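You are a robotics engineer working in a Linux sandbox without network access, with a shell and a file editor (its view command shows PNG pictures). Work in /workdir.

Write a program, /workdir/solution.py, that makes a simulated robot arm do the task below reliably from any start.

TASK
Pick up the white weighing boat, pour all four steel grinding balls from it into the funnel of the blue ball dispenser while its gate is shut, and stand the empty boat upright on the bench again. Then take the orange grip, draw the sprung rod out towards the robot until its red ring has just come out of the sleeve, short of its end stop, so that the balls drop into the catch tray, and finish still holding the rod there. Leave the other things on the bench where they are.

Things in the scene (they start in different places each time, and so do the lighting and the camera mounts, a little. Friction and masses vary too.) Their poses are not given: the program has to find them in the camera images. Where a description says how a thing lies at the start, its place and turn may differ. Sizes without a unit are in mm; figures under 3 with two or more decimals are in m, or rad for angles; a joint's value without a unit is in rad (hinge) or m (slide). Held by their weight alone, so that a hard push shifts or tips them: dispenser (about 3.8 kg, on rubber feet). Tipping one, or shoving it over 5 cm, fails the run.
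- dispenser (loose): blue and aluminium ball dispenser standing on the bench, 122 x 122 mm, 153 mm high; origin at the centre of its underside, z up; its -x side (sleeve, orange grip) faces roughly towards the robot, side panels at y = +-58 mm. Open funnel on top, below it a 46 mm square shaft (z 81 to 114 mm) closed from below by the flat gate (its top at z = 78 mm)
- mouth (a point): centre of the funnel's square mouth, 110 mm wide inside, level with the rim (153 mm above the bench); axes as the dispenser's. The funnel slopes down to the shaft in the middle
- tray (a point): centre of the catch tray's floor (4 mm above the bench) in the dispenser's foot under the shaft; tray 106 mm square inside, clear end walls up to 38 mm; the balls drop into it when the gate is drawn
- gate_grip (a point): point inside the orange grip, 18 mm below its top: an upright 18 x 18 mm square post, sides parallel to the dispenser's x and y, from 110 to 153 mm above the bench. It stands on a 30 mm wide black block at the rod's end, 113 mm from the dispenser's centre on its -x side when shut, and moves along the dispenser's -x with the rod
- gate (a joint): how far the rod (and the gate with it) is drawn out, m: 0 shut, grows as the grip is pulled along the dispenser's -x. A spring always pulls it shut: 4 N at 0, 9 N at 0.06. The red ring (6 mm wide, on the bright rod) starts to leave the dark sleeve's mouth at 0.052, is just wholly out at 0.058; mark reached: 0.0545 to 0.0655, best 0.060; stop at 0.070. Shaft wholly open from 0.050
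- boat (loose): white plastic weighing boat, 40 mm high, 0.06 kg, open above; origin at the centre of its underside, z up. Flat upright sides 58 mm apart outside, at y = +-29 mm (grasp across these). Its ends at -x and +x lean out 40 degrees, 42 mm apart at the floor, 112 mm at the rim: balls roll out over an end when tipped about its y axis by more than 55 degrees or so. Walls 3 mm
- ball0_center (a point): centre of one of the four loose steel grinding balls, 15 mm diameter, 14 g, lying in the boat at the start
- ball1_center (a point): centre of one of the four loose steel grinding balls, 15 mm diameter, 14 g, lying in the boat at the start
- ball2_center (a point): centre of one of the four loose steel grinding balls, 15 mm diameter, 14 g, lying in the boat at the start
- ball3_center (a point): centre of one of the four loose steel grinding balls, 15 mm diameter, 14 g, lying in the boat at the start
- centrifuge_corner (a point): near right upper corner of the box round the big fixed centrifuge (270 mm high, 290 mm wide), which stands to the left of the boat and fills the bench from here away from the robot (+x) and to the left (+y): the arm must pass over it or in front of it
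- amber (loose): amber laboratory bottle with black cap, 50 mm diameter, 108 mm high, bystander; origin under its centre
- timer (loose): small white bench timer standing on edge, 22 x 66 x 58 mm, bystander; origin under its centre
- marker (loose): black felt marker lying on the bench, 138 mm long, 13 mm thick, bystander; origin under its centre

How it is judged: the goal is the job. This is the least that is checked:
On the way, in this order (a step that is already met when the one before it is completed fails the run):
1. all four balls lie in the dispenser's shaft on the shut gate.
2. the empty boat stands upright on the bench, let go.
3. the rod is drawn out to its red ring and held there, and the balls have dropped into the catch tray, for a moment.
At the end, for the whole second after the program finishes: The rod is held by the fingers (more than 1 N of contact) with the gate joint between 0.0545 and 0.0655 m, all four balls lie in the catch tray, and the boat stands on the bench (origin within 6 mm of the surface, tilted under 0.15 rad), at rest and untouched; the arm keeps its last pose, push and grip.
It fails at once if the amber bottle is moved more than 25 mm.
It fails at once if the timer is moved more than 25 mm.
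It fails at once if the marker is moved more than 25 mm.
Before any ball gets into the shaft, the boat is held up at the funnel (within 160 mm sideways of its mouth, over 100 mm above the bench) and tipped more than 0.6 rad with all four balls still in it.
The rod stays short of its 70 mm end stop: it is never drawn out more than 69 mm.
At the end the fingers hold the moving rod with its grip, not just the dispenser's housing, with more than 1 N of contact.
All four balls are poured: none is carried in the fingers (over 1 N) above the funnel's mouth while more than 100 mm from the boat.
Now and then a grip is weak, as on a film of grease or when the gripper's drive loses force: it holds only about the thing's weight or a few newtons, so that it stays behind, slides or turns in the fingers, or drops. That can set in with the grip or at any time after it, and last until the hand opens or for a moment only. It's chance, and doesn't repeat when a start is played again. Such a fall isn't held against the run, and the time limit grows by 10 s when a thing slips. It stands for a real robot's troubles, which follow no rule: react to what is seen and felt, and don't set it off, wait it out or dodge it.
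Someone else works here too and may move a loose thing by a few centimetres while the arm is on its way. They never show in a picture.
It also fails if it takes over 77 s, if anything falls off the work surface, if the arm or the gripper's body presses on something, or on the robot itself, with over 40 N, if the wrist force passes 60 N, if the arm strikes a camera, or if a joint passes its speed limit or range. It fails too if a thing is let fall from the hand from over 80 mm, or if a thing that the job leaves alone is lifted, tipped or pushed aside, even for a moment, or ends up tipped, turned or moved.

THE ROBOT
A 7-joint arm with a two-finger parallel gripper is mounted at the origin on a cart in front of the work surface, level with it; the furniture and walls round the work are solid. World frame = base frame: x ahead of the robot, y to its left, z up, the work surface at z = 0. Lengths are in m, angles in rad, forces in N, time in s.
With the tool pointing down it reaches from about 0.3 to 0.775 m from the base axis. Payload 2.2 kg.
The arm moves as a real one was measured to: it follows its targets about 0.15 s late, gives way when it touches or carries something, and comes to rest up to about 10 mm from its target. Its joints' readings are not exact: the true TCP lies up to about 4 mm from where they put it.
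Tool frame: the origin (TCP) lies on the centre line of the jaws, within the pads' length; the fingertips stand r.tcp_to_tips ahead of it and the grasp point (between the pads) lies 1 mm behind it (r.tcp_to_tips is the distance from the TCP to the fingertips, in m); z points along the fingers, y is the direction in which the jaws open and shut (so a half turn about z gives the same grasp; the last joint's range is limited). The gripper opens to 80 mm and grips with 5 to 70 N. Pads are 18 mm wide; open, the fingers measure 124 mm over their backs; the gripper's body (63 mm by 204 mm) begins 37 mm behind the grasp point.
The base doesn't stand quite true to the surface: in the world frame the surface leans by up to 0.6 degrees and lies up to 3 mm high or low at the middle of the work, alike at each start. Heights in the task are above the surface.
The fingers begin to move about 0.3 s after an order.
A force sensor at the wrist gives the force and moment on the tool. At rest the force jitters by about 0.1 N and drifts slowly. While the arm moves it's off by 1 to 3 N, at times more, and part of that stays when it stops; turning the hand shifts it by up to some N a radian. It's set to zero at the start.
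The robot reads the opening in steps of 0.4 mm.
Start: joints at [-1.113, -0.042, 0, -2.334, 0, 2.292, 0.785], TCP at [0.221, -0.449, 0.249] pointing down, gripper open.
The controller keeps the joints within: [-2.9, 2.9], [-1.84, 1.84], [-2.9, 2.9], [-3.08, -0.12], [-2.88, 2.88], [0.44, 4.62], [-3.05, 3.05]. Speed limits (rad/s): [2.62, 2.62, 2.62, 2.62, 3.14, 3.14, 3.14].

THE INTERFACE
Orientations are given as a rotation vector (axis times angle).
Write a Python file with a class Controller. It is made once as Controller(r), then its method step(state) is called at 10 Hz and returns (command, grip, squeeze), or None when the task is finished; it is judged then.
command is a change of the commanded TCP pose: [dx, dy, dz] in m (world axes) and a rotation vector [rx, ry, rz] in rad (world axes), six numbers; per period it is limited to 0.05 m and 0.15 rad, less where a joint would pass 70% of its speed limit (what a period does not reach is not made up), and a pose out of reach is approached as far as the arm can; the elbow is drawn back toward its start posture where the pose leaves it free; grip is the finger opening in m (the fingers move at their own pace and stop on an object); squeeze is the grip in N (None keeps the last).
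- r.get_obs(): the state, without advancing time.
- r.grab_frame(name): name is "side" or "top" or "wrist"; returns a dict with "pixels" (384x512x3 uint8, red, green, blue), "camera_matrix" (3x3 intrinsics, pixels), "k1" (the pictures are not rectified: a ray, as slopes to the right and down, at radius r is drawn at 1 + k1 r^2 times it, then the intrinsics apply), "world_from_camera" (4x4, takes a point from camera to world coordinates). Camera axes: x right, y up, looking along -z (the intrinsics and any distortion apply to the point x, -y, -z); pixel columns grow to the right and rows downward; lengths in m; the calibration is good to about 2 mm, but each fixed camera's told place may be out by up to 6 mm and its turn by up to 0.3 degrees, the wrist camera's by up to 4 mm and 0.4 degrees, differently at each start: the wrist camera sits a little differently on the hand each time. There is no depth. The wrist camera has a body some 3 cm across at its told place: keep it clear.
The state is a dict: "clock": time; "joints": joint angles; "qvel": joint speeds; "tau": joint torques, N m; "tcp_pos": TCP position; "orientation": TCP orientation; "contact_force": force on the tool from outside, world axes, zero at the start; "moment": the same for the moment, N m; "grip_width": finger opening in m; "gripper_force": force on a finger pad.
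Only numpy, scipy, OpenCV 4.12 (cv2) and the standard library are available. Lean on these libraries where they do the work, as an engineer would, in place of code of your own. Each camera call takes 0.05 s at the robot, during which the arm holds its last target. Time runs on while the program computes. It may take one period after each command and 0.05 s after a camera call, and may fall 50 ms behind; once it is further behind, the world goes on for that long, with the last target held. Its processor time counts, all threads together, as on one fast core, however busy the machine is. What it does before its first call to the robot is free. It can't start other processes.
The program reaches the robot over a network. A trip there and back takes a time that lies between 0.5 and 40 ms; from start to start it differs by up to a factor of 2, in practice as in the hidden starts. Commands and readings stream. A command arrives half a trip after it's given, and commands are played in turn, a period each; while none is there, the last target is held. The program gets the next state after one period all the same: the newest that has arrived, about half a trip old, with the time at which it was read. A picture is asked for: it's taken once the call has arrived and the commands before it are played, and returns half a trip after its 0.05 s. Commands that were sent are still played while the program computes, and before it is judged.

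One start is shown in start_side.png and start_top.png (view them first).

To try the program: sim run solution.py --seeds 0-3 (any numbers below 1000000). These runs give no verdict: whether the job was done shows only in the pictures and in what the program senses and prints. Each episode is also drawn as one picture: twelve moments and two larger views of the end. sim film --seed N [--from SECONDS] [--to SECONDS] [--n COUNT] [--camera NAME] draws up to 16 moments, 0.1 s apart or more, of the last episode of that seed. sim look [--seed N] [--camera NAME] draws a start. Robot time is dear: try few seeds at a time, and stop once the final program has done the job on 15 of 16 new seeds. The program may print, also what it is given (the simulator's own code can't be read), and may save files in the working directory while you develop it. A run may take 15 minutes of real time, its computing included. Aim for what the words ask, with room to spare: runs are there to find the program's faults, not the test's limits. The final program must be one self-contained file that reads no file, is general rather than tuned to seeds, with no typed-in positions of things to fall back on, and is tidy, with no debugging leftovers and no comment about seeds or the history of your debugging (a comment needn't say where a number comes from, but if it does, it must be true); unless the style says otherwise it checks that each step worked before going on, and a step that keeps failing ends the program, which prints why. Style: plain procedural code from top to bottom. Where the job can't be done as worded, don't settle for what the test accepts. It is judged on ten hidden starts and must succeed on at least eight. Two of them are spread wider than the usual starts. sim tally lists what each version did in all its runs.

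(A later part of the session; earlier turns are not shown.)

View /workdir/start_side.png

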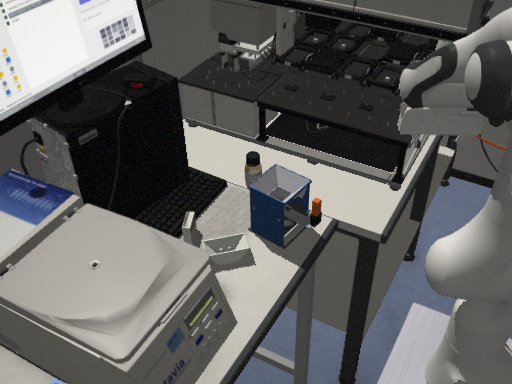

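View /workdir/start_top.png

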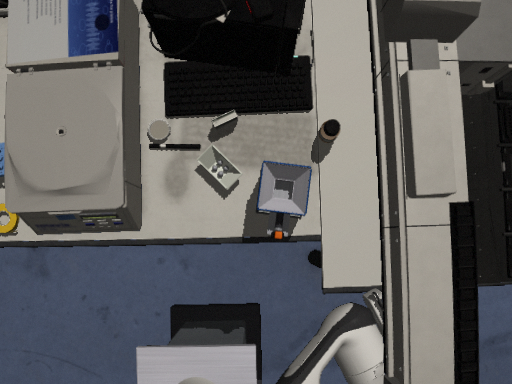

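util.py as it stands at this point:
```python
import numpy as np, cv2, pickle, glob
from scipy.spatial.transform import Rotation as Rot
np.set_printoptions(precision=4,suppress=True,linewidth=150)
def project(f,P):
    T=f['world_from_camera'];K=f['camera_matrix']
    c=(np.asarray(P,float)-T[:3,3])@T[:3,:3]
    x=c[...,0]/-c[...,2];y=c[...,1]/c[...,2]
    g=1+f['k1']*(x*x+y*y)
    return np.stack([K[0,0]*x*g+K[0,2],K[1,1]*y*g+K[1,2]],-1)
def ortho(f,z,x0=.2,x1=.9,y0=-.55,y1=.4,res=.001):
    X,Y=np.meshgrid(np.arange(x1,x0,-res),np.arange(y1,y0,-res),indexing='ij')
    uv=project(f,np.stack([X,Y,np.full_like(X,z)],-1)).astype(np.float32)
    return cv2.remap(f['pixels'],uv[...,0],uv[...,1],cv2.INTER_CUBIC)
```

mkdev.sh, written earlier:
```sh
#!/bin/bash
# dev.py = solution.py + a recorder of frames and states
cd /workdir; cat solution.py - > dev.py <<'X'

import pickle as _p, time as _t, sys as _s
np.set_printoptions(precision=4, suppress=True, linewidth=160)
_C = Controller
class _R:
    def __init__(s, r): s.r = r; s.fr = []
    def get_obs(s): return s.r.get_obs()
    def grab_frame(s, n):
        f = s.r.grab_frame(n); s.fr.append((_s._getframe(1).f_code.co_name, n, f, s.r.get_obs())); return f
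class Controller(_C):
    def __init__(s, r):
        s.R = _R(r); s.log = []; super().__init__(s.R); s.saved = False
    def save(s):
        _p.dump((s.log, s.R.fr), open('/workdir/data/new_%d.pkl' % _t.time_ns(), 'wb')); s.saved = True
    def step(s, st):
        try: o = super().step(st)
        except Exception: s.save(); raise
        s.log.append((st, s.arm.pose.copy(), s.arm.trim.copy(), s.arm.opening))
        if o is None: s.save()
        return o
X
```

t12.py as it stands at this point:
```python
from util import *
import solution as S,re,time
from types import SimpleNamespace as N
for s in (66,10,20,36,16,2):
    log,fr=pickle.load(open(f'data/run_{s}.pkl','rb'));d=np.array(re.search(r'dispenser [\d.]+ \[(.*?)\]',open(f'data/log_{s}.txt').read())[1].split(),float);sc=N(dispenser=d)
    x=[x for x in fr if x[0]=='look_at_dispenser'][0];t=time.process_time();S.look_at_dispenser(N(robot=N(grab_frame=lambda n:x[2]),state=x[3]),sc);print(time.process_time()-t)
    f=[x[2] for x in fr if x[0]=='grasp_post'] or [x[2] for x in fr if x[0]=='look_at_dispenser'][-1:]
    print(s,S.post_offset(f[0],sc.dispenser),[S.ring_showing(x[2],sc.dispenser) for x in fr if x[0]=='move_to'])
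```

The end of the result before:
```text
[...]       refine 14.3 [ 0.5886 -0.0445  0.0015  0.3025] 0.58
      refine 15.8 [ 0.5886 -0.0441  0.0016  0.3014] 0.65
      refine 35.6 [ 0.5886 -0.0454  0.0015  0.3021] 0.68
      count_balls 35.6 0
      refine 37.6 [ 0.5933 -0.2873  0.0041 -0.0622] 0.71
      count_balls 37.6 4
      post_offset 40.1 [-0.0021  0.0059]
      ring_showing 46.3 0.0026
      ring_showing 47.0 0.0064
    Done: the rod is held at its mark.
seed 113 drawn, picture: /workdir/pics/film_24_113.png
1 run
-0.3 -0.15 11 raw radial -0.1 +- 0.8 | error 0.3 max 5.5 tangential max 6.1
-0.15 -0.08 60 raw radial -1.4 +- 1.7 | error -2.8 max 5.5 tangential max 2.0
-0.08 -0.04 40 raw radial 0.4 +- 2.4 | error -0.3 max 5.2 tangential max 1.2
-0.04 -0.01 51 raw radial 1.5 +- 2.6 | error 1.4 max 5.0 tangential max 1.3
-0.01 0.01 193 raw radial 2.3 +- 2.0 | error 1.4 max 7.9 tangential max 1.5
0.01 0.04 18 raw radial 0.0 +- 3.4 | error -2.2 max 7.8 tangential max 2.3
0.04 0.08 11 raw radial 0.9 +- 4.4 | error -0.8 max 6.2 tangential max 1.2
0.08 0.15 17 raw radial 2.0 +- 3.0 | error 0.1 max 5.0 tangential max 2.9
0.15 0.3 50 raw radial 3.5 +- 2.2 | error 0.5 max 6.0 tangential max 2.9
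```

```bash
cd /workdir; ./mkdev.sh; cp dev.py tray.py; cat >> tray.py <<'E'
_job, _draw = job, draw_rod
_sc = []
def draw_rod(arm, scene):
    _sc.append((scene, arm.pose)); return (yield from _draw(arm, scene))
def job(arm):
    yield from _job(arm)
    scene, shut = _sc[-1]
    yield from wait(arm, 1.0)
    yield from follow(arm, [shut], 0.08); yield from open_jaws(arm, POST_OPENING)
    yield from follow(arm, [at_height(shut, .2)]); arm.opening = OPEN
    v = np.r_[place(scene.dispenser, (-0.175, 0, 0.115)), scene.dispenser[3] + np.pi, -0.75, 0]
    yield from follow(arm, [at_height(v, .22), v], .2, 1.0); yield from wait(arm, .5)
    arm.robot.grab_frame('wrist')
E
for s in 114 115 116; do sim run tray.py --seeds $s | grep -v refine; mv data/new_* data/run_$s.pkl; done; python - <<'E'
from util import *
cv2.imwrite('m.png',np.hstack([cv2.resize(cv2.convertScaleAbs(pickle.load(open(f'data/run_{s}.pkl','rb'))[1][-1][2]['pixels'][:300,110:410,::-1],alpha=1.7),None,fx=2,fy=2) for s in(114,115,116)]))
E
cat solution.py | sed -n '1,420p'
```

View /workdir/m.png

```bash
cd /workdir; sed -n '420,900p' solution.py; awk 'length>120{print FILENAME": "FNR": "length}' solution.py
```

```text
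seed 114: ran (56.27 s, 3.23 s of it while the program computed)
  peaks (forces smoothed over 0.04 s; joint_speed as a share of its limit): {'wrist_N': 9.9, 'joint_speed': 0.7}
  printed:
    The grip on the boat is unsound; putting it down.
      count_balls 12.1 4
      count_balls 35.3 0
      count_balls 38.0 4
      post_offset 40.6 [ 0.001  -0.0001]
      ring_showing 46.6 0.0034
      ring_showing 47.4 0.0064
    Done: the rod is held at its mark.
seed 114 drawn, picture: /workdir/pics/film_25_114.png
1 run
seed 115: ran (45.99 s, 2.19 s of it while the program computed)
  peaks (forces smoothed over 0.04 s; joint_speed as a share of its limit): {'wrist_N': 9.5, 'joint_speed': 0.7}
  printed:
      count_balls 25.6 0
      count_balls 27.8 4
      post_offset 30.2 [-0.0024  0.0026]
      ring_showing 36.4 0.003
      ring_showing 37.2 0.0064
    Done: the rod is held at its mark.
seed 115 drawn, picture: /workdir/pics/film_26_115.png
1 run
seed 116: ran (52.67 s, 2.17 s of it while the program computed)
  peaks (forces smoothed over 0.04 s; joint_speed as a share of its limit): {'wrist_N': 9.62, 'joint_speed': 0.69}
  printed:
      count_balls 27.8 0
      count_balls 30.3 4
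      post_offset 32.8 [-0.0056  0.0019]
      ring_showing 38.9 0.0054
      ring_showing 40.9 0.0054
      ring_showing 42.2 0.0018
      ring_showing 43.9 0.0066
    Done: the rod is held at its mark.
seed 116 drawn, picture: /workdir/pics/film_27_116.png
1 run
"""Pour the four balls from the weighing boat into the dispenser, then draw its rod.

The job is one generator, job(), at the end of the file: it yields a robot command per period.
A thing's pose is (x, y, z, yaw). A hand pose is (x, y, z, yaw, tip, lean): pointing down, turned
by yaw, tipped about the jaws' axis, and leant about the world's x axis, wrist to the right.
"""
from types import SimpleNamespace

import cv2
import numpy as np
from scipy.ndimage import convolve1d
from scipy.optimize import minimize
from scipy.spatial.transform import Rotation

WORK_AREA = (0.39, 0.81, -0.45, 0.13)   # x and y range searched for loose things
BENCH_EDGE, BENCH_BACK = 0.44, 0.765    # x of the bench's front edge and of the end of its free part
PERIOD = 0.1
LAG = 0.29                              # from giving a command to the reading that shows it played
PARKED = np.array([0.25, -0.35, 0.22, -0.95, 0, 0])   # a hand pose out of the fixed cameras' way
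OPEN = 0.08

BOAT_WIDTH, BOAT_HEIGHT, BOAT_LIP = 0.058, 0.040, 0.056
BALL_RADIUS = 0.0075
RIM_HEIGHT, GATE_HEIGHT, POST_X = 0.153, 0.078, -0.113

PINCH_OPENING, PINCH_HEIGHT = 0.044, 0.031
POST_OPENING, POST_HEIGHT = 0.038, 0.136
BOAT_SQUEEZE, POST_SQUEEZE = 25.0, 35.0
GRASP_ROOM = 0.009                      # least clearance for taking the boat where it stands
FULL_TIP, MOST_HAND_TIP = np.radians(70), np.radians(80)
RING_SHOWS, RING_WIDTH, DRAW = 0.052, 0.006, 0.060


class GiveUp(Exception):
    """The job cannot be finished; the text says why."""


# ---------------------------------------------------------------- geometry

def place(pose, points):
    """Points given in a thing's frame, in the world; many poses give one set of points each."""
    pose, points = np.asarray(pose, float), np.asarray(points, float)
    if pose.ndim > 1:
        pose = pose[..., None, :]
    c, s = np.cos(pose[..., 3]), np.sin(pose[..., 3])
    x, y, z = np.moveaxis(points, -1, 0)
    return np.stack([pose[..., 0] + c * x - s * y, pose[..., 1] + s * x + c * y, pose[..., 2] + z], -1)


def grid(*axes):
    """Every combination of the axes' values, one per row."""
    return np.stack(np.meshgrid(*axes, indexing="ij"), -1).reshape(-1, len(axes)).astype(float)


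def rectangle(half_x, half_y, z, centre_x=0.0):
    corners = [(centre_x + i * half_x, j * half_y, z) for i, j in ((-1, -1), (1, -1), (1, 1), (-1, 1))]
    return [(corners[i - 1], corners[i]) for i in range(4)]


def along(segments, step):
    """Points spread along line segments, and the segments' direction at each."""
    points, directions = [], []
    for a, b in np.array(segments, float):
        length = np.linalg.norm(b - a)
        n = max(2, int(length / step))
        points.append(a + np.outer((np.arange(n) + 0.5) / n, b - a))
        directions.append(np.tile((b - a) / length, (n, 1)))
    return np.vstack(points), np.vstack(directions)


def pitched(vectors, pitch):
    """Vectors turned about the y axis."""
    c, s = np.cos(pitch), np.sin(pitch)
    x, y, z = np.moveaxis(vectors, -1, 0)
    return np.stack([c * x + s * z, y + 0 * c, c * z - s * x], -1)


def hand_rotation(pose):
    yaw, tip, lean = np.moveaxis(np.asarray(pose)[..., 3:], -1, 0)
    return Rotation.from_euler("XZY", np.stack([lean, yaw, -tip], -1)) * Rotation.from_rotvec([np.pi, 0, 0])


def reachable_yaw(yaw, x, y):
    """The yaw, give or take whole turns, nearest the middle of the last joint's range at (x, y)."""
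    middle = np.arctan2(y, x) + np.pi / 4
    return middle + (yaw - middle + np.pi) % (2 * np.pi) - np.pi


# ---------------------------------------------------------------- vision

BOAT_RIM = rectangle(BOAT_LIP, 0.0275, BOAT_HEIGHT)
BOAT_FLOOR = [((x, -0.025, 0.003), (x, 0.025, 0.003)) for x in (-0.0216, 0.0216)]
BOAT_EDGES = ([((-0.053, y, 0.04), (0.053, y, 0.04)) for y in (-0.029, -0.026, 0.026, 0.029)]
              + [((s * x, -0.028, z), (s * x, 0.028, z))
                 for s in (-1, 1) for x, z in ((0.0549, 0.041), (0.0571, 0.039))] + BOAT_FLOOR)
HELD_EDGES = ([((-0.01, y, 0.04), (0.053, y, 0.04)) for y in (-0.029, -0.026, 0.026, 0.029)]
              + [((x, -0.029, z), (x, 0.029, z)) for x, z in ((0.0549, 0.041), (0.0571, 0.039))]
              + [((0.0216, y, 0.003), (0.053, y, 0.039)) for y in (-0.026, 0.026)]
              + rectangle(0.0216, 0.026, 0.003))
DISPENSER_EDGES = (rectangle(0.0573, 0.0573, RIM_HEIGHT) + rectangle(0.0594, 0.0594, RIM_HEIGHT)
                   + rectangle(0.023, 0.023, 0.114) + rectangle(0.0248, 0.0248, 0.114))
CELL = 0.002                            # cell size of the plan views


def project(frame, points):
    """Pixel coordinates of world points."""
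    camera, k = frame["world_from_camera"], frame["camera_matrix"]
    local = (points - camera[:3, 3]) @ camera[:3, :3]
    slopes = local[..., :2] * (1, -1) / np.maximum(-local[..., 2:], 1e-3)
    radius2 = np.minimum((slopes ** 2).sum(-1, keepdims=True), 1.0)
    return (slopes * (1 + frame["k1"] * radius2) * (k[0, 0], k[1, 1]) + k[:2, 2]).astype(np.float32)


def seen_from(frame, position, yaw=0.0, rotation=Rotation.identity()):
    """The same picture, with its camera given in a frame at this position, turned by a yaw or a rotation."""
    to_local = np.eye(4)
    to_local[:3, :3] = (Rotation.from_euler("z", yaw) * rotation).inv().as_matrix()
    to_local[:3, 3] = -to_local[:3, :3] @ position
    return dict(frame, world_from_camera=to_local @ frame["world_from_camera"])


def cells(area, cell=CELL):
    return np.meshgrid(np.arange(area[0], area[1], cell), np.arange(area[2], area[3], cell))


def around(pose, reach):
    return pose[0] - reach, pose[0] + reach, pose[1] - reach, pose[1] + reach


def plan_view(frame, area, z, cell=CELL):
    """The picture as it falls on the level plane at height z; x runs along the rows."""
    x, y = cells(area, cell)
    pixels = project(frame, np.dstack([x, y, np.full_like(x, z)]))
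    return cv2.remap(frame["pixels"].astype(np.float32), pixels, None, cv2.INTER_LINEAR,
                     borderValue=(128, 128, 128))


def covers(area, pose, half_x, half_y):
    """Mask of the plan view's cells within a rectangle at the pose."""
    x, y = cells(area)
    c, s, x, y = np.cos(pose[3]), np.sin(pose[3]), x - pose[0], y - pose[1]
    return (np.abs(c * x + s * y) < half_x) & (np.abs(c * y - s * x) < half_y)


def log_grey(image):
    return np.log(cv2.cvtColor(image.astype(np.float32), cv2.COLOR_RGB2GRAY) + 10)


def edge_field(image, faintest, blur):
    """Edge directions as (cos, sin) of twice their angle, about 1 long whatever the contrast."""
    grey = cv2.GaussianBlur(log_grey(image), (0, 0), blur)
    gx, gy = cv2.Sobel(grey, -1, 1, 0, scale=1 / 8), cv2.Sobel(grey, -1, 0, 1, scale=1 / 8)
    norm = cv2.dilate(gx * gx + gy * gy, np.ones((3, 3))) + faintest ** 2
    return cv2.GaussianBlur(cv2.merge([(gy * gy - gx * gx) / norm, -2 * gx * gy / norm]), (0, 0), 0.6)


def mean_over(image, points, weights=1.0, cell=CELL):
    """For each cell, the weighted mean of the image at the points set off from it."""
    index = np.rint(points[:, :2] / cell).astype(int)
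    half = np.abs(index).max(0)
    kernel = np.zeros(2 * half[::-1] + 1, np.float32)
    np.add.at(kernel, tuple((index + half).T[::-1]), weights)
    return cv2.filter2D(image, -1, kernel / len(points), borderType=cv2.BORDER_CONSTANT)


def match_edges(field, points, angles, weights=1.0, cell=CELL):
    """For each cell, how well edges run at these angles through the points set off from it."""
    return (mean_over(field[..., 0], points, weights * np.cos(2 * angles), cell)
            + mean_over(field[..., 1], points, weights * np.sin(2 * angles), cell))


def match_outline(field, segments, yaws):
    """How well edges follow the segments, for every yaw and cell."""
    points, directions = along(segments, CELL / 2)
    angles = np.arctan2(directions[:, 1], directions[:, 0])
    return np.array([match_edges(field, place((0, 0, 0, yaw), points), angles + yaw) for yaw in yaws])


def match_stripes(image, segments, yaws):
    """The image's mean along the segments, for every yaw and cell."""
    points = along(segments, CELL / 2)[0]
    return np.array([mean_over(image, place((0, 0, 0, yaw), points)) for yaw in yaws])


def match_circle(field, radius, cell=CELL, diagonals=False):
    """How well edges follow a circle; its diagonal arcs alone cannot be matched by a box's walls."""
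    angles = np.linspace(0, 2 * np.pi, 96, endpoint=False)
    weights = 2 * np.sin(2 * angles) ** 2 if diagonals else 1.0
    return match_edges(field, radius * np.c_[np.cos(angles), np.sin(angles)], angles + np.pi / 2, weights, cell)


def peak(scores, area, yaws):
    k, row, column = np.unravel_index(scores.argmax(), scores.shape)
    return np.array([area[0] + column * CELL, area[2] + row * CELL, 0.0, yaws[k]]), float(scores.max())


def match_dispenser(frames, area, yaws, grip_weight=0.4):
    """Scores for its thin blue rim and the orange top of its grip; each full view adds about 1."""
    scores = 0
    for frame in frames:
        red, green, blue = cv2.split(plan_view(frame, area, RIM_HEIGHT))
        tint = (blue - red) / (red + green + blue + 30)
        rim = cv2.morphologyEx(np.clip(4 * tint, 0, 1), cv2.MORPH_TOPHAT, np.ones((15, 15)))
        orange = np.clip(-tint / 0.15 - 1, 0, 1)
        scores = (scores + match_stripes(rim, rectangle(0.058, 0.058, 0), yaws)
                  + grip_weight * match_stripes(orange, rectangle(0.005, 0.005, 0, POST_X), yaws))
    return scores


def find_dispenser(frame, area, yaws, grip_weight=0.4):
    return peak(match_dispenser([frame], area, yaws, grip_weight), area, yaws)


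def find_boat(frame, area, yaws, dispenser):
    """By its rim, the ends of its floor and the round balls on it."""
    rim, floor = (edge_field(plan_view(frame, area, z), 0.008, 0.7) for z in (BOAT_HEIGHT, 0.007))
    rim[covers(area, dispenser, 0.066, 0.066)] = 0
    balls = cv2.blur(cv2.dilate(match_circle(floor, BALL_RADIUS), np.ones((9, 9))), (13, 13))
    scores = match_outline(cv2.GaussianBlur(rim, (0, 0), 0.7), BOAT_RIM, yaws) + 0.7 * balls
    return peak(scores + 0.15 * match_outline(floor, BOAT_FLOOR, yaws), area, yaws)


def find_bystanders(frame, boat, dispenser):
    """Poses of the timer (a short bright stripe), the marker (a black one) and the bottle (its cap)."""
    yaws = np.radians(np.arange(-90, 90, 5))
    free = ~(covers(WORK_AREA, boat, 0.061, 0.033) | covers(WORK_AREA, dispenser, 0.066, 0.066)
             | covers(WORK_AREA, np.r_[place(dispenser, (-0.1, 0, 0)), dispenser[3]], 0.04, 0.032))
    x = cells(WORK_AREA)[0]
    free &= (x > BENCH_EDGE + 0.015) & (x < BENCH_BACK)
    low, middle, high = (plan_view(frame, WORK_AREA, z) for z in (0.008, 0.058, 0.108))

    dark = cv2.morphologyEx(log_grey(low), cv2.MORPH_BLACKHAT, np.ones((11, 11))) * free
    marker = peak(match_stripes(dark, rectangle(0.068, 0.003, 0), yaws), WORK_AREA, yaws)[0]

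    bright = cv2.morphologyEx(log_grey(middle), cv2.MORPH_TOPHAT, np.ones((10, 10))).clip(0, 0.4) * free
    bright[covers(WORK_AREA, marker, 0.075, 0.012)] = 0
    field = cv2.GaussianBlur(edge_field(middle, 0.03, 0.7), (0, 0), 0.7) * free[..., None]
    field[covers(WORK_AREA, marker, 0.075, 0.012)] = 0
    outline = rectangle(0.007, 0.033, 0)
    timer = peak(match_stripes(bright, rectangle(0.003, 0.03, 0), yaws)
                 + match_outline(field, outline + 2 * outline[1::2], yaws), WORK_AREA, yaws)[0]

    grey = log_grey(high)
    black = cv2.blur((grey < np.median(grey) - 0.6).astype(np.float32), (11, 11))
    round_edge = match_circle(cv2.GaussianBlur(edge_field(high, 0.05, 0.7), (0, 0), 1), 0.018)
    return timer, marker, peak((black * round_edge * free)[None], WORK_AREA, [0])[0]


def find_centrifuge(frame):
    """The near right corner of its foot, from the edges of its right side and of its front."""
    area = (BENCH_EDGE + 0.01, 0.85, 0.05, 0.40)
    x, y = cells(area)
    foot, top = plan_view(frame, area, 0.0), plan_view(frame, area, 0.25)
    side = sum(np.median(edge_field(view, 0.02, 0.7)[:, x[0] > 0.6, 0], axis=1) for view in (foot, top))
    row = side[y[:, 0] < 0.22].argmax()
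    brightening = np.median(np.gradient(log_grey(foot[row + 5:row + 100]), axis=1), axis=0)
    return np.array([x[0, brightening[x[0] < 0.5].argmin()], y[row, 0], 0.0, 0.0])


def edge_score(frame, field, points, directions):
    """How well the picture's edges follow these world points and directions, from -1 to 1."""
    pixels = project(frame, points)
    run = project(frame, points + 0.001 * directions) - pixels
    angles = 2 * np.arctan2(run[..., 1], run[..., 0])
    found = cv2.remap(field, pixels.reshape(-1, pixels.shape[-2], 2), None, cv2.INTER_LINEAR).reshape(pixels.shape)
    return (found[..., 0] * np.cos(angles) + found[..., 1] * np.sin(angles)).mean(-1)


def climb(score, start, steps):
    """The local maximum of the score near the start, and its height."""
    simplex = np.vstack([np.zeros(len(steps)), np.eye(len(steps))])
    result = minimize(lambda u: -score(start + u * steps), simplex[0], method="Nelder-Mead",
                      options=dict(initial_simplex=simplex, xatol=0.1, fatol=0.002, maxfev=80))
    return start + result.x * steps, -result.fun


def refine(frame, segments, guess):
    """Fit a standing thing's edges to a close picture, height included."""
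    field = edge_field(frame["pixels"], 0.004, 1.0)
    points, directions = along(segments, 0.004)

    def score(poses):
        fit = edge_score(frame, field, place(poses, points), place(poses * (0, 0, 0, 1), directions))
        return fit - 0.02 * (poses[..., 2] / 0.008) ** 2

    shifts = np.arange(-0.003, 0.0031, 0.001)
    starts = guess + grid(shifts, shifts, [0], (-0.03, 0, 0.03))
    sight = guess[:3] + (0, 0, points[:, 2].max()) - frame["world_from_camera"][:3, 3]
    levels = [starts + np.r_[sight * dz / sight[2], 0] for dz in (-0.005, -0.002, 0.001, 0.004, 0.007)]
    steps = np.array([0.0007, 0.0007, 0.0015, 0.01])
    return max((climb(score, level[score(level).argmax()], steps) for level in levels), key=lambda fit: fit[1])


def fit_held_boat(frame, guess, reach):
    """Fit the held boat's (x, y, z, pitch) within reach of the guess, in the frame of the hand pointing down.

    The pitch is the boat's turn in the jaws; x, y, z lead from the TCP to its origin, along its own axes.
    """
    small = cv2.resize(frame["pixels"].astype(np.float32), None, fx=0.25, fy=0.25, interpolation=cv2.INTER_AREA)
    matrix = frame["camera_matrix"] / 4 - [[0, 0, 0.375], [0, 0, 0.375], [0, 0, 0]]
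    frame, field = dict(frame, camera_matrix=matrix), edge_field(small, 0.005, 0.6)
    points, directions = along(HELD_EDGES, 0.008)

    def score(poses):
        pitch = poses[..., None, 3]
        fit = edge_score(frame, field, pitched(points + poses[..., None, :3], pitch), pitched(directions, pitch))
        return fit * (1 - np.minimum(np.abs(poses[..., 3] - guess[3]), 0.1))   # a small turn and a shift look alike

    steps = np.array([0.0015, 0.001, 0.002, 0.04])
    starts = guess + steps * grid(*(np.arange(-n, n + 1) for n in np.rint(reach / steps)))
    return climb(score, starts[score(starts).argmax()], steps / 2)


def count_balls(frame, pose, half_x, half_y, floor):
    """The number of balls on a level floor, with their centres within a rectangle at the pose."""
    cell, border = 0.0006, 20
    x, y = half_x + border * cell, half_y + border * cell
    view = plan_view(seen_from(frame, pose[:3], pose[3]), (-x, x, -y, y), floor + BALL_RADIUS, cell)
    field = edge_field(view, 0.004, 0.8)
    scores = np.mean([match_circle(field, share * BALL_RADIUS, cell, True) for share in (1, 0.93, 0.85, 0.75, 0.6)], 0)
    scores = scores[border:-border, border:-border].copy()
    for count in range(4):
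        _, best, _, where = cv2.minMaxLoc(scores)
        if best < 0.28:
            return count
        cv2.circle(scores, where, int(1.6 * BALL_RADIUS / cell), 0, -1)
    return 4


def reddish(image):
    """Mask of the reddest patch, cut at half its strength, as glare can wash the colours out."""
    red, green, _ = cv2.split(cv2.GaussianBlur(image, (0, 0), 1))
    redness = (red - green) / (red + 20)
    return redness > max(0.14, 0.5 * np.percentile(redness, 99.5))


def post_offset(frame, dispenser):
    """How far the orange grip stands from where it is expected, by its silhouette; None if it is not seen."""
    area, cell = around(place(dispenser, (POST_X, 0, 0)), 0.06), 0.0005
    level = dispenser[2] + POST_HEIGHT
    seen = cv2.moments(reddish(plan_view(frame, area, level, cell)).astype(np.uint8))
    camera = frame["world_from_camera"][:3, 3]
    rays = place(dispenser, grid((POST_X - 0.009, POST_X + 0.009), (-0.009, 0.009), (0.110, RIM_HEIGHT))) - camera
    corners = (camera + rays * (level - camera[2]) / rays[:, 2:])[:, :2]
    expected = cv2.moments(cv2.convexHull(((corners - area[::2]) / cell).astype(np.float32)))
    if not 0.6 < seen["m00"] / expected["m00"] < 1.5:
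        return None
    return np.array([seen[m] / seen["m00"] - expected[m] / expected["m00"] for m in ("m10", "m01")]) * cell


def ring_showing(frame, dispenser):
    """How much of the red ring's width is out of the sleeve."""
    cell = 0.0002
    view = plan_view(seen_from(frame, dispenser[:3], dispenser[3]), (-0.125, -0.08, -0.015, 0.015), 0.102, cell)
    return np.sort(reddish(view).sum(1))[-25] * cell


# ---------------------------------------------------------------- clearance and planning

BOAT_OUTLINE = along(rectangle(0.057, 0.029, 0.005), 0.008)[0]


def obstacles(scene):
    """Upright boxes (pose, half x, half y, height); the last two are the overhanging rod and grip."""
    def part(pose, x, y, *size):
        return (*place(pose, (x, y, 0))[:2], pose[3], *size)

    return [part(scene.centrifuge, 0.3, 0.145, 0.3, 0.145, 0.27), part(scene.timer, 0, 0, 0.014, 0.034, 0.058),
            part(scene.marker, 0, 0, 0.07, 0.008, 0.013), part(scene.bottle, 0, 0, 0.025, 0.025, 0.108),
            (BENCH_BACK + 0.11, 0, 0, 0.1, 0.5, 0.03),   # the keyboard
            part(scene.dispenser, 0, 0, 0.061, 0.061, RIM_HEIGHT),
            part(scene.dispenser, -0.085, 0, 0.028, 0.028, 0.112),
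            part(scene.dispenser, POST_X, 0, 0.011, 0.015, RIM_HEIGHT)]


def clearance(points, radii, boxes):
    """The least distance of each set of spheres from the boxes; negative inside."""
    px, py, pz = np.moveaxis(points, -1, 0).astype(np.float32)
    least = np.inf
    for x, y, yaw, half_x, half_y, height in np.array(boxes, np.float32):
        c, s, dx, dy = np.cos(yaw), np.sin(yaw), px - x, py - y
        gaps = np.stack([np.abs(c * dx + s * dy) - half_x, np.abs(c * dy - s * dx) - half_y, pz - height])
        outside = np.sqrt((np.maximum(gaps, 0) ** 2).sum(0))
        least = np.minimum(least, outside + np.minimum(gaps.max(0), 0))
    return (least - radii).min(-1)


def forearm_hub(poses, pointing):
    """Centre of the forearm's wrist housing, which stands out to the left of the hand."""
    flange = poses[:, :3] - 0.211 * pointing
    outward = flange * (1, 1, 0) / np.hypot(flange[:, :1], flange[:, 1:2])
    for _ in range(3):
        wrist = flange - 0.088 * outward
        reach, rise = np.hypot(wrist[:, :1], wrist[:, 1:2]), wrist[:, 2:] - 0.333
        span = np.hypot(reach, rise)
        slope = np.arctan2(rise, reach) - np.arccos(np.minimum((span ** 2 + 0.0476) / (0.786 * span), 1)) - 0.212
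        forearm = np.hstack([wrist[:, :2] / reach * np.cos(slope), np.sin(slope)])
        outward = forearm - pointing * (forearm * pointing).sum(1, keepdims=True)
        outward /= np.linalg.norm(outward, axis=1, keepdims=True)
    return flange - 0.088 * outward + 0.077 * np.cross(outward, pointing)


def hand_clearance(poses, opening, scene):
    """Clearance of the hand, its camera and the wrist in each pose; nil out of the last joint's range."""
    half = opening / 2
    fingers = [(x, s * (half + y), z) for x in (-0.01, 0.01) for s in (-1, 1)
               for y, z in ((0, 0.008), (0.014, 0.008), (0.022, -0.02))]
    body = np.vstack([grid((-0.0315, 0, 0.0315), np.linspace(-0.102, 0.102, 13), [-0.038]),
                      grid((-0.0315, 0, 0.0315), (-0.102, 0.102), [-0.11])])
    spheres = np.vstack([np.c_[fingers, np.zeros(len(fingers))], np.c_[body, np.zeros(len(body))],
                         (0.078, 0.01, -0.084, 0.026), (0, 0, -0.15, 0.047), (0.06, 0, -0.135, 0.036)])
    flat = poses.reshape(-1, 6)
    axes = hand_rotation(flat).as_matrix()
    points = flat[:, None, :3] + spheres[:, :3] @ axes.transpose(0, 2, 1)
    points = np.concatenate([points, forearm_hub(flat, axes[:, :, 2])[:, None]], 1)
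    room = clearance(points, np.r_[spheres[:, 3], 0.055], obstacles(scene))
    last_joint = np.pi / 4 + np.arctan2(flat[:, 1], flat[:, 0]) - flat[:, 3]
    return np.where(np.abs(last_joint) < 2.7, room, -0.05).reshape(poses.shape[:-1])
```

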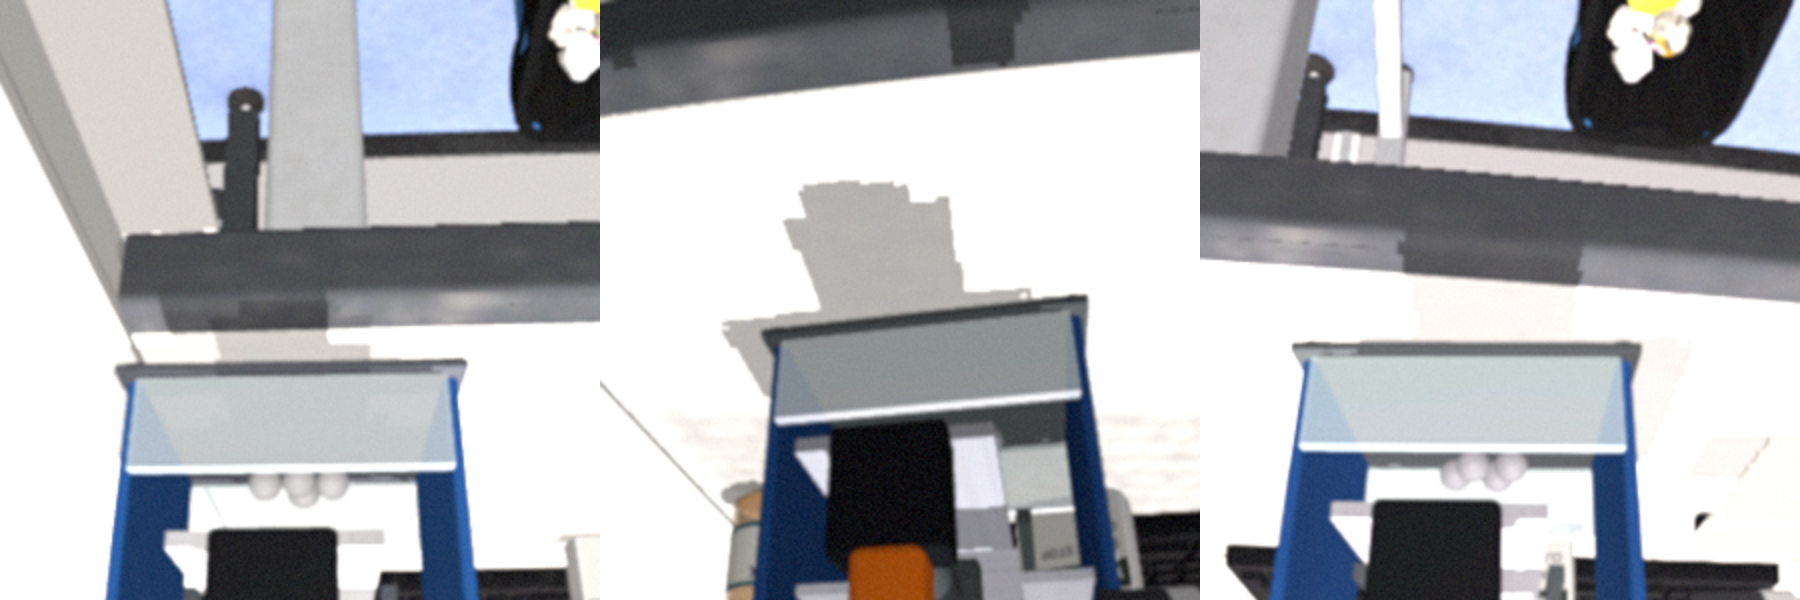

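```text

def boat_clearance(boats, scene):
    return clearance(place(boats, BOAT_OUTLINE), 0.0, obstacles(scene)[:-2])


def cramp(room, wanted):
    """Cost of having less room than wanted."""
    return (np.maximum(wanted - room, 0) / 0.01) ** 2


def hand_poses(boats, holds):
    """The hand pose for each boat pose and each hold (x, y, z, yaw in the boat's frame, and lean)."""
    position = place(boats, holds[:, :3])
    yaw = reachable_yaw(boats[..., None, 3] + holds[:, 3], position[..., 0], position[..., 1])
    return np.concatenate([position, np.stack([yaw, 0 * yaw, 0 * yaw + holds[:, 4]], -1)], -1)


def nearby_spots(scene, reach, turns):
    """Poses round the boat's, no nearer the bench's edge or its back than is known to be safe."""
    shifts = np.arange(-5, 6) * reach / 5
    spots = scene.boat + grid(shifts, shifts, [0], turns)
    x = spots[:, 0]
    spots = spots[(x >= min(scene.boat[0], BENCH_EDGE + 0.045)) & (x <= max(scene.boat[0], 0.66))]
    effort = np.hypot(*(spots - scene.boat)[:, :2].T) / 0.1 + 0.3 * np.abs(spots[:, 3] - scene.boat[3])
    return spots, effort + 2 * cramp(boat_clearance(spots, scene), 0.018)


def plan_grasp(scene, yaw_now):
    """The best grasp across the boat's sides, as a hold in the boat's frame, and its clearance."""
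    holds = grid((0, -0.008, 0.008), [0], (0.023, 0.027, 0.031), (0, np.pi), [0])
    poses = hand_poses(scene.boat, holds)
    room = hand_clearance(poses, OPEN, scene)
    cost = (cramp(room, 0.018) + 20 * np.abs(holds[:, 0]) + 10 * holds[:, 2]
            + 0.1 * np.abs(poses[:, 3] - yaw_now) + 0.1 * np.abs(poses[:, 3]) + 10 * (room < GRASP_ROOM))
    return holds[cost.argmin()], room[cost.argmin()]


def plan_set_down(scene, held):
    """Where to stand the held boat, if possible where it stood: its pose and the hand's."""
    spots, cost = nearby_spots(scene, 0.06, np.radians(np.arange(-30, 31, 15)))
    poses = hand_poses(spots, np.array([[-held[0], 0, -held[2], 0, 0]]))[:, 0]
    poses[:, 4] = held[3]
    best = np.argmin(cost + 2 * cramp(hand_clearance(poses, OPEN, scene), GRASP_ROOM) + 0.4 * (spots != scene.boat).any(1))
    return spots[best], poses[best]


def plan_slide(scene, yaw_now):
    """How to pinch one side wall and slide the boat to where there is room to grasp it.

    The jaws may stand askew to the wall: the boat then swings into line as they shut.
    Returns the hold, the hand pose to slide to, the boat's pose there and the least clearance.
    """
    x, side, skew, flip, lean = grid((-0.022, 0, 0.022), (-1, 1), np.radians(np.arange(-45, 46, 15)),
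                                     (0, np.pi), (0, 0.12, 0.24, 0.34)).T
    holds = np.c_[x, side * 0.0275, np.full_like(x, PINCH_HEIGHT), skew + flip, lean]
    inner_finger_fits = np.abs(x + side * np.sin(skew) * 0.036) < 0.027
    leans_off_bench = (lean == 0) | (side * np.cos(scene.boat[3] + skew) < 0.15)
    usable = inner_finger_fits & leans_off_bench
    holds, skew = holds[usable], skew[usable]
    starts = hand_poses(scene.boat, holds)

    def boats_under(positions, yaws, holds):
        """Boat poses that put the pinched point of the wall at these positions."""
        c, s, x, y = np.cos(yaws), np.sin(yaws), holds[..., 0], holds[..., 1]
        return np.stack([positions[..., 0] - c * x + s * y, positions[..., 1] - s * x - c * y, 0 * c, yaws], -1)

    swing = boats_under(starts[:, None], scene.boat[3] + np.outer(skew, (0.33, 0.67, 1)), holds[:, None])
    wanted = min(0.012, boat_clearance(scene.boat, scene))
    start_cost = (cramp(hand_clearance(starts, PINCH_OPENING, scene), 0.022)
                  + 2 * cramp(boat_clearance(swing, scene).min(1), wanted)
                  + 0.6 * skew ** 2 + 2 * holds[:, 4] + 0.1 * np.abs(starts[:, 3] - yaw_now))

    spots, spot_cost = nearby_spots(scene, 0.1, np.radians(np.arange(-75, 76, 15)))
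    grasps = hand_poses(spots, grid([0], [0], [0.031], (0, np.pi), [0]))
    room = hand_clearance(grasps, OPEN, scene).max(1)
    spot_cost += cramp(room, 0.022) + 3 * cramp(room, GRASP_ROOM + 0.008)

    i, j = grid(np.argsort(start_cost)[:12], np.argsort(spot_cost)[:60]).astype(int).T
    turn = spots[j, 3] - scene.boat[3] - skew[i]
    ends = starts[i].copy()
    ends[:, :3] = place(spots[j], holds[i, None, :3])[:, 0]
    ends[:, 3] += turn
    share = np.linspace(0, 1, 7)
    paths = starts[i, None] + share[:, None] * (ends - starts[i])[:, None]
    boats = boats_under(paths, (scene.boat[3] + skew[i])[:, None] + np.outer(turn, share), holds[i, None])
    hand_room = hand_clearance(paths, PINCH_OPENING, scene).min(1)
    boat_room = np.minimum(boat_clearance(boats, scene).min(1), boat_clearance(swing, scene).min(1)[i])
    near_edge = min(scene.boat[0], BENCH_EDGE + 0.045) - boats[..., 0].min(1)
    best = np.argmin(start_cost[i] + spot_cost[j] + cramp(hand_room, 0.018) + 2 * cramp(boat_room, wanted)
                     + cramp(-near_edge, -0.003) + 0.2 * np.abs(turn))
    return holds[i[best]], ends[best], spots[j[best]], min(hand_room[best], boat_room[best])


# ---------------------------------------------------------------- motion

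FREE, FIXED = np.eye(6), np.zeros((6, 6))   # the directions, of shift and of turn, in which the hand may be trimmed


def at_height(pose, z):
    return np.r_[pose[:2], z, pose[3:]]


def hovering(pose):
    """The pose at crossing height: over the centrifuge on the left, under the liquid handler's hood on the right."""
    return at_height(pose, np.interp(pose[1], (-0.3, -0.05), (0.215, 0.25)))


def command(arm, pose):
    """The robot command for this pose, with a slowly growing trim against the arm's own error."""
    arm.state = arm.robot.get_obs()
    now = arm.state["clock"]
    if now - arm.history[-1][0] > 1.2 * PERIOD:
        arm.history.append(np.r_[now - PERIOD, arm.pose])
    arm.history = arm.history[-12:] + [np.r_[now, pose]]
    step, arm.pose = pose - arm.pose, pose

    times, *columns = np.array(arm.history).T
    before, due, after = np.array([np.interp(now - LAG + np.array([-0.15, 0, 0.15]), times, c) for c in columns]).T
    actual = Rotation.from_rotvec(arm.state["orientation"])
    errors = due[:3] - arm.state["tcp_pos"], (hand_rotation(due) * actual.inv()).as_rotvec()
    motions = after[:3] - before[:3], (hand_rotation(after) * hand_rotation(before).inv()).as_rotvec()
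    growth = []
    for error, motion, unit in zip(errors, motions, (0.001, 0.005)):
        error = error - motion * (motion @ error) / (motion @ motion + (3 * unit) ** 2)   # mere lag is no error
        growth.extend(0.25 * np.sign(error) * np.clip(np.abs(error) - 0.4 * unit, 0, 5 * unit))
    most = np.repeat((0.025, 0.08), 3)
    arm.trim = np.clip(arm.trim + arm.freedom @ growth, -most, most)

    # The hand strays outward while it rises and inward while it sinks: steer against that.
    arm.rising = np.clip(arm.rising * np.exp(-np.hypot(*step[:2]) / 0.04) + step[2] / 0.02, -1, 1)
    steer = -0.007 * arm.rising * np.r_[pose[:2], 0] / np.hypot(*pose[:2])

    shift = pose[:3] + arm.trim[:3] + steer - arm.sent_position
    turn = (Rotation.from_rotvec(arm.trim[3:]) * hand_rotation(pose) * arm.sent_rotation.inv()).as_rotvec()
    shift, turn = (part * limit / max(np.linalg.norm(part), limit) for part, limit in ((shift, 0.049), (turn, 0.148)))
    arm.sent_position = arm.sent_position + shift
    arm.sent_rotation = Rotation.from_rotvec(turn) * arm.sent_rotation
    return np.r_[shift, turn], arm.opening, arm.squeeze


def follow(arm, waypoints, speed=0.3, turn_rate=1.3, trouble=None):
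    """Move smoothly through the waypoints. Stops and returns False as soon as trouble() says so."""
    path = np.vstack([arm.pose, *waypoints])
    legs = np.diff(path, axis=0)
    durations = np.max([np.linalg.norm(legs[:, :3], axis=1) / speed, np.abs(legs[:, 2]) / 0.2,
                        np.linalg.norm(legs[:, 3:], axis=1) / turn_rate], axis=0)
    times = np.r_[0, np.cumsum(durations + 1e-6)]
    ticks = np.arange(-PERIOD, times[-1] + 3 * PERIOD, PERIOD)
    poses = np.stack([np.interp(ticks, times, column) for column in path.T], -1)
    for pose in convolve1d(poses, np.array([2, 3, 3, 3, 2]) / 13, axis=0, mode="nearest"):
        yield command(arm, pose)
        if trouble is not None and trouble():
            return False
    return True


def wait(arm, seconds):
    for _ in range(round(seconds / PERIOD)):
        yield command(arm, arm.pose)


def settle(arm, tolerance):
    """Hold the pose until the hand has come within the tolerance of it, for a second and a half at most."""
    for _ in range(15):
        yield command(arm, arm.pose)
        if np.linalg.norm(arm.freedom[:3, :3] @ (arm.state["tcp_pos"] - arm.pose[:3])) < tolerance:
            return


def travel(arm, goal, speed=0.3, trouble=None):
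    """Go to the goal by way of crossing height, unless it is straight above or below."""
    aside = np.hypot(*(goal - arm.pose)[:2]) > 0.012 or np.abs(goal - arm.pose)[3:].max() > 0.1
    waypoints = [hovering(arm.pose), hovering(goal), goal] if aside else [goal]
    return (yield from follow(arm, waypoints, speed, trouble=trouble))


def descend(arm, waypoints, speed):
    """Move down through the waypoints; stops and returns False if the hand runs into something."""
    rest = arm.state["contact_force"][2]
    if (yield from follow(arm, waypoints, speed, trouble=lambda: arm.state["contact_force"][2] > rest + 9)):
        return True
    yield command(arm, at_height(arm.pose, arm.state["tcp_pos"][2]))
    return False


def close_jaws(arm, squeeze):
    """Shut the jaws until they stop; returns their opening."""
    arm.opening, arm.squeeze, arm.freedom = 0.0, squeeze, FIXED
    yield from wait(arm, 0.5)
    for _ in range(15):
        width = arm.state["grip_width"]
        yield command(arm, arm.pose)
        if abs(arm.state["grip_width"] - width) < 0.0005:
            break
    arm.freedom = FREE
    return arm.state["grip_width"]


def open_jaws(arm, opening):
    arm.opening, arm.freedom = opening, FIXED
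    for _ in range(15):
        yield command(arm, arm.pose)
        if abs(arm.state["grip_width"] - opening) < 0.004:
            break
    arm.freedom = FREE


# ---------------------------------------------------------------- keeping track of the scene

def survey(arm):
    """Find everything with the fixed cameras; the arm must be out of their way."""
    top, side = arm.robot.grab_frame("top"), arm.robot.grab_frame("side")
    dispenser, dispenser_score = find_dispenser(top, WORK_AREA, np.radians(np.arange(-60, 61, 3)))
    boat, boat_score = find_boat(top, WORK_AREA, np.radians(np.arange(-90, 90, 5)), dispenser)
    if dispenser_score < 0.35 or boat_score < 0.4:
        raise GiveUp("the top camera does not show both the dispenser and an upright boat")
    timer, marker, bottle = find_bystanders(top, boat, dispenser)
    from_side = find_dispenser(side, around(dispenser, 0.15), dispenser[3:])[0]
    return SimpleNamespace(boat=boat, dispenser=dispenser, timer=timer, marker=marker, bottle=bottle,
                           centrifuge=find_centrifuge(top), aligned=False,
                           camera_error={"top": np.zeros(3), "side": (from_side - dispenser)[:3].clip(-0.02, 0.02)})


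def survey_again(arm, scene):
    yield from travel(arm, PARKED)
    vars(scene).update(vars(survey(arm)))


def dispenser_moved(arm, scene):
    """Check the dispenser with both fixed cameras, and note where it is if it has been moved."""
    frames = [seen_from(arm.robot.grab_frame(name), error) for name, error in scene.camera_error.items()]
    area, yaws = around(scene.dispenser, 0.17), scene.dispenser[3] + np.linspace(-0.3, 0.3, 13)
    scores = match_dispenser(frames, area, yaws)
    pose, score = peak(scores, area, yaws)
    unmoved = scores[5:8, covers(area, scene.dispenser, 0.005, 0.005)].max()
    if score < max(0.35, 1.25 * unmoved):
        return False
    scene.dispenser = pose
    return True


def look_at_boat(arm, scene):
    """Measure the standing boat with the wrist camera; returns the picture, or None if it shows no such boat."""
    frame = arm.robot.grab_frame("wrist")
    yaws = scene.boat[3] + np.radians(np.arange(-88, 89, 4))
    pose, score = refine(frame, BOAT_EDGES, find_boat(frame, around(scene.boat, 0.125), yaws, scene.dispenser)[0])
    if score < 0.38:
        return None
    change = (pose - scene.boat) * (1, 1, 0, 0)
    if not scene.aligned and np.linalg.norm(change) < 0.016:   # too little for a move: the top camera's error
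        for name in ("dispenser", "timer", "marker", "bottle", "centrifuge"):
            setattr(scene, name, getattr(scene, name) + change)
        scene.camera_error = {name: error - change[:3] for name, error in scene.camera_error.items()}
    scene.aligned, scene.boat = True, np.r_[pose[:2], np.clip(pose[2], -0.007, 0.007), pose[3]]
    return frame


def look_at_dispenser(arm, scene):
    """Measure the dispenser with the wrist camera; returns the picture, or None if it is not made out."""
    frame = arm.robot.grab_frame("wrist")
    yaws = scene.dispenser[3] + np.linspace(-0.3, 0.3, 21)
    pose, score = refine(frame, DISPENSER_EDGES, find_dispenser(frame, around(scene.dispenser, 0.13), yaws, 0)[0])
    if score < 0.25:
        return None
    scene.dispenser = pose
    return frame


def hand_view(arm):
    """A wrist picture, its camera given in the frame of the hand."""
    return dict(arm.robot.grab_frame("wrist"), world_from_camera=arm.hand_from_camera)


def boat_slipped(arm, grip):
    """Whether the boat has moved in the jaws; looks every third period and keeps the grip's record up to date."""
    if arm.state["grip_width"] < BOAT_WIDTH - 0.008:
        grip.lost = True
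        return True
    grip.periods += 1
    if grip.periods % 3:
        return False
    frame = hand_view(arm)
    for reach, enough in (((0, 0, 0, 0), 0.8), ((0.006, 0, 0.006, 0.16), 0.65), ((0.018, 0, 0.018, 0.6), 0)):
        held, score = fit_held_boat(frame, grip.held, reach)
        if score > enough * grip.score:
            break
    lips = [pitched(pose[:3] + (BOAT_LIP, 0, BOAT_HEIGHT), pose[3]) for pose in (held, grip.held)]
    slip = np.linalg.norm(lips[0] - lips[1])
    if score < 0.5 * grip.score or slip < 0.002:
        return False
    print(f"The boat has slipped {1000 * slip:.0f} mm in the jaws.")
    grip.held, grip.slip, arm.squeeze = held, grip.slip + slip, 60.0
    return True


# ---------------------------------------------------------------- the steps of the job

def plan_pick(scene, yaw_now):
    """The hold to take, the jaws' opening for it, and the slide to make if there is no room for a grasp."""
    hold, room = plan_grasp(scene, yaw_now)
    if room >= GRASP_ROOM:
        return hold, OPEN, None
    hold, end, spot, room = plan_slide(scene, yaw_now)
    if room < -0.005:
        raise GiveUp("there is no room to take hold of the boat")
    return hold, PINCH_OPENING, (end, spot)


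def grasp_boat(arm, scene):
    """Grip the boat across its sides, after sliding it into the open if need be; returns the grip's record."""
    for _ in range(6):
        hold = plan_pick(scene, arm.pose[3])[0]
        yield from travel(arm, hovering(hand_poses(scene.boat, hold[None])[0]))
        yield from settle(arm, 0.01)
        if look_at_boat(arm, scene) is None:
            yield from survey_again(arm, scene)
            continue
        dispenser_moved(arm, scene)
        hold, arm.opening, slide = plan_pick(scene, arm.pose[3])
        planned_for = scene.boat

        yield from travel(arm, at_height(hand_poses(scene.boat, hold[None])[0], 0.14))
        yield from settle(arm, 0.008)
        seen = look_at_boat(arm, scene)
        if dispenser_moved(arm, scene) or seen is None or np.hypot(*(scene.boat - planned_for)[:2]) > 0.009:
            continue
        pose = hand_poses(scene.boat, hold[None])[0]
        if not (yield from descend(arm, [at_height(pose, 0.12), pose], 0.11)):
            print("The hand met something on its way down to the boat.")
            continue
        yield from settle(arm, 0.003)

        opening = arm.opening
        width = yield from close_jaws(arm, BOAT_SQUEEZE)
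        if slide is None and abs(width - BOAT_WIDTH) < 0.003:
            expected = np.array([-hold[0] * np.cos(hold[3]), 0, -hold[2], 0])
            held, score = fit_held_boat(hand_view(arm), expected, (0.006, 0.006, 0.006, 0))
            scene.boat = np.r_[place(pose[:4], held[:3] * (1, 0, 1)), pose[3]]
            return SimpleNamespace(held=held, score=score, periods=0, slip=0.0, lost=False)
        if slide is not None and 0.001 < width < 0.01:
            end, scene.boat = slide
            raised = pose[2] + 0.004
            yield from follow(arm, [at_height(pose, raised), at_height(end, raised), at_height(end, pose[2])], 0.08, 0.7)
            yield from settle(arm, 0.003)
            opening = 0.024
        yield from open_jaws(arm, opening)
    raise GiveUp("the boat could not be grasped")


def pouring_pose(scene, held, tip):
    """The hand pose that tips the boat by this angle with its lip over the shaft, just clear of the rim."""
    yaw = np.arctan2(scene.dispenser[1], scene.dispenser[0])
    tip = min(tip, MOST_HAND_TIP - held[3])
    lip = Rotation.from_euler("ZY", [yaw, -tip]).apply(held[:3] * (1, 0, 1) + (-BOAT_LIP, 0, BOAT_HEIGHT))
    keel = max(0.0, BOAT_HEIGHT * np.cos(tip) - 0.035 * np.sin(tip))   # how far the floor hangs below the lip
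    gap = np.interp(tip, (0, 0.75), (0.035, 0.014))
    position = place(np.r_[scene.dispenser[:3], yaw], (0.012, 0, RIM_HEIGHT + gap + keel)) - lip
    return np.r_[position, yaw, tip + held[3], 0]


def tip_boat(arm, scene, grip, goal, turn_rate):
    """Tip the boat over the funnel to the goal angle, allowing for any slip in the jaws on the way."""
    for _ in range(6):
        tips = np.linspace(arm.pose[4] - grip.held[3], goal, 5)[1:]
        poses = [pouring_pose(scene, grip.held, tip) for tip in tips]
        if (yield from follow(arm, poses, 0.15, turn_rate, lambda: boat_slipped(arm, grip))) or grip.lost:
            return


def pour(arm, scene, grip):
    """Carry the boat to the funnel and tip it out; returns False if the grip was too unsound to go on."""
    def unsound():
        low = arm.state["tcp_pos"][2] < 0.1
        boat_slipped(arm, grip)
        weak = arm.state["gripper_force"] < 0.6 * BOAT_SQUEEZE
        return grip.lost or grip.slip > 0.005 or (low and (weak or grip.slip > 0))

    if not (yield from travel(arm, pouring_pose(scene, grip.held, 0), 0.28, unsound)):
        print("The grip on the boat is unsound; putting it down.")
        return False
    for start, goal, turn_rate in ((0.0, 0.7, 0.8), (0.7, FULL_TIP, 0.3)):
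        if dispenser_moved(arm, scene):
            yield from follow(arm, [pouring_pose(scene, grip.held, start)], 0.1)
        yield from tip_boat(arm, scene, grip, goal, turn_rate)
        if grip.lost:
            return False
    yield from wait(arm, 0.6)
    yield from tip_boat(arm, scene, grip, 0.0, 1.1)
    return True


def set_down(arm, scene, grip):
    """Stand the boat on the bench, let go and draw back to where the wrist camera can see it."""
    for _ in range(8):
        spot, pose = plan_set_down(scene, grip.held)
        above = at_height(pose, min(pose[2] + 0.03, max(pose[2], arm.pose[2])))
        if grip.lost or (yield from travel(arm, above, trouble=lambda: boat_slipped(arm, grip))):
            break
    else:
        yield from travel(arm, above)
    if grip.lost:
        print("The boat is out of the jaws.")
    else:
        scene.boat = spot
        if (yield from descend(arm, [pose], 0.06)):
            yield from settle(arm, 0.002)
    yield from open_jaws(arm, OPEN)
    yield from follow(arm, [at_height(arm.pose, max(arm.pose[2], 0.16))])


def balls_in_standing_boat(arm, scene):
    """Check that the boat stands upright on the bench, and count the balls in it."""
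    frame = look_at_boat(arm, scene)
    if frame is None:
        yield from survey_again(arm, scene)
        yield from travel(arm, hovering(np.r_[scene.boat[:3], 0, 0, 0]))
        yield from settle(arm, 0.01)
        frame = look_at_boat(arm, scene)
    if frame is None:
        raise GiveUp("the boat is not standing upright on the bench")
    return count_balls(frame, scene.boat, 0.021, 0.021, 0.003)


def look_down_shaft(arm, scene, x=0.0, y=0.0):
    """Bring the wrist camera over the funnel, measure the dispenser and count the balls on its gate."""
    view = np.r_[place(scene.dispenser, (x - 0.055, y + 0.01, 0.225)), scene.dispenser[3], 0.28, 0]
    yield from follow(arm, [hovering(arm.pose), view])
    yield from settle(arm, 0.008)
    frame = look_at_dispenser(arm, scene)
    return 0 if frame is None else count_balls(frame, scene.dispenser, 0.018, 0.018, GATE_HEIGHT)


def shaft_is_full(arm, scene):
    """Whether all four balls are seen on the gate; shadows can hide one, so other viewpoints are tried too."""
    for x, y in ((0, 0), (0.015, 0.015), (-0.015, -0.015), (0.015, -0.015)):
        if (yield from look_down_shaft(arm, scene, x, y)) == 4:
            return True
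    return False


def post_pose(scene, z):
    """The hand pose at the grip with the jaws along the rod, so that a pad bears on it.

    It lies a little outward: the jaws then shut against the spring, not against the rod's inner stop.
    """
    return np.r_[place(scene.dispenser, (POST_X - 0.003, 0, z)), scene.dispenser[3] + np.pi / 2, 0, 0]


def grasp_post(arm, scene):
    """Take the orange grip; returns whether it is in the jaws."""
    arm.opening = POST_OPENING
    yield from follow(arm, [at_height(arm.pose, max(arm.pose[2], 0.2)), post_pose(scene, 0.2)], 0.2)
    yield from settle(arm, 0.003)
    offset = post_offset(arm.robot.grab_frame("wrist"), scene.dispenser)
    if offset is not None:
        scene.dispenser[:2] += offset
    if offset is None or np.hypot(*offset) > 0.012:   # moved since it was measured, perhaps turned too
        yield from look_down_shaft(arm, scene)
        return False
    if not (yield from descend(arm, [post_pose(scene, z) for z in (0.19, POST_HEIGHT)], 0.06)):
        return False
    yield from settle(arm, 0.0015)
    width = yield from close_jaws(arm, POST_SQUEEZE)
    return abs(width - 0.018) < 0.002


def draw_rod(arm, scene):
    """Draw the gripped rod to its mark, going by the red ring; returns whether it is held there."""
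    outward = place(scene.dispenser * (0, 0, 0, 1), (-1, 0, 0))
    axis = np.r_[outward, 0, 0, 0]
    shut, width = arm.pose, arm.state["grip_width"]
    arm.freedom = np.outer(axis, axis)

    def slipped():
        return abs(arm.state["grip_width"] - width) > 0.0015

    def move_to(draw):
        if (yield from follow(arm, [shut + draw * axis], 0.035, trouble=slipped)):
            yield from settle(arm, 0.0008)
        return ring_showing(arm.robot.grab_frame("wrist"), scene.dispenser)

solution.py: 462: 123
solution.py: 762: 121
```

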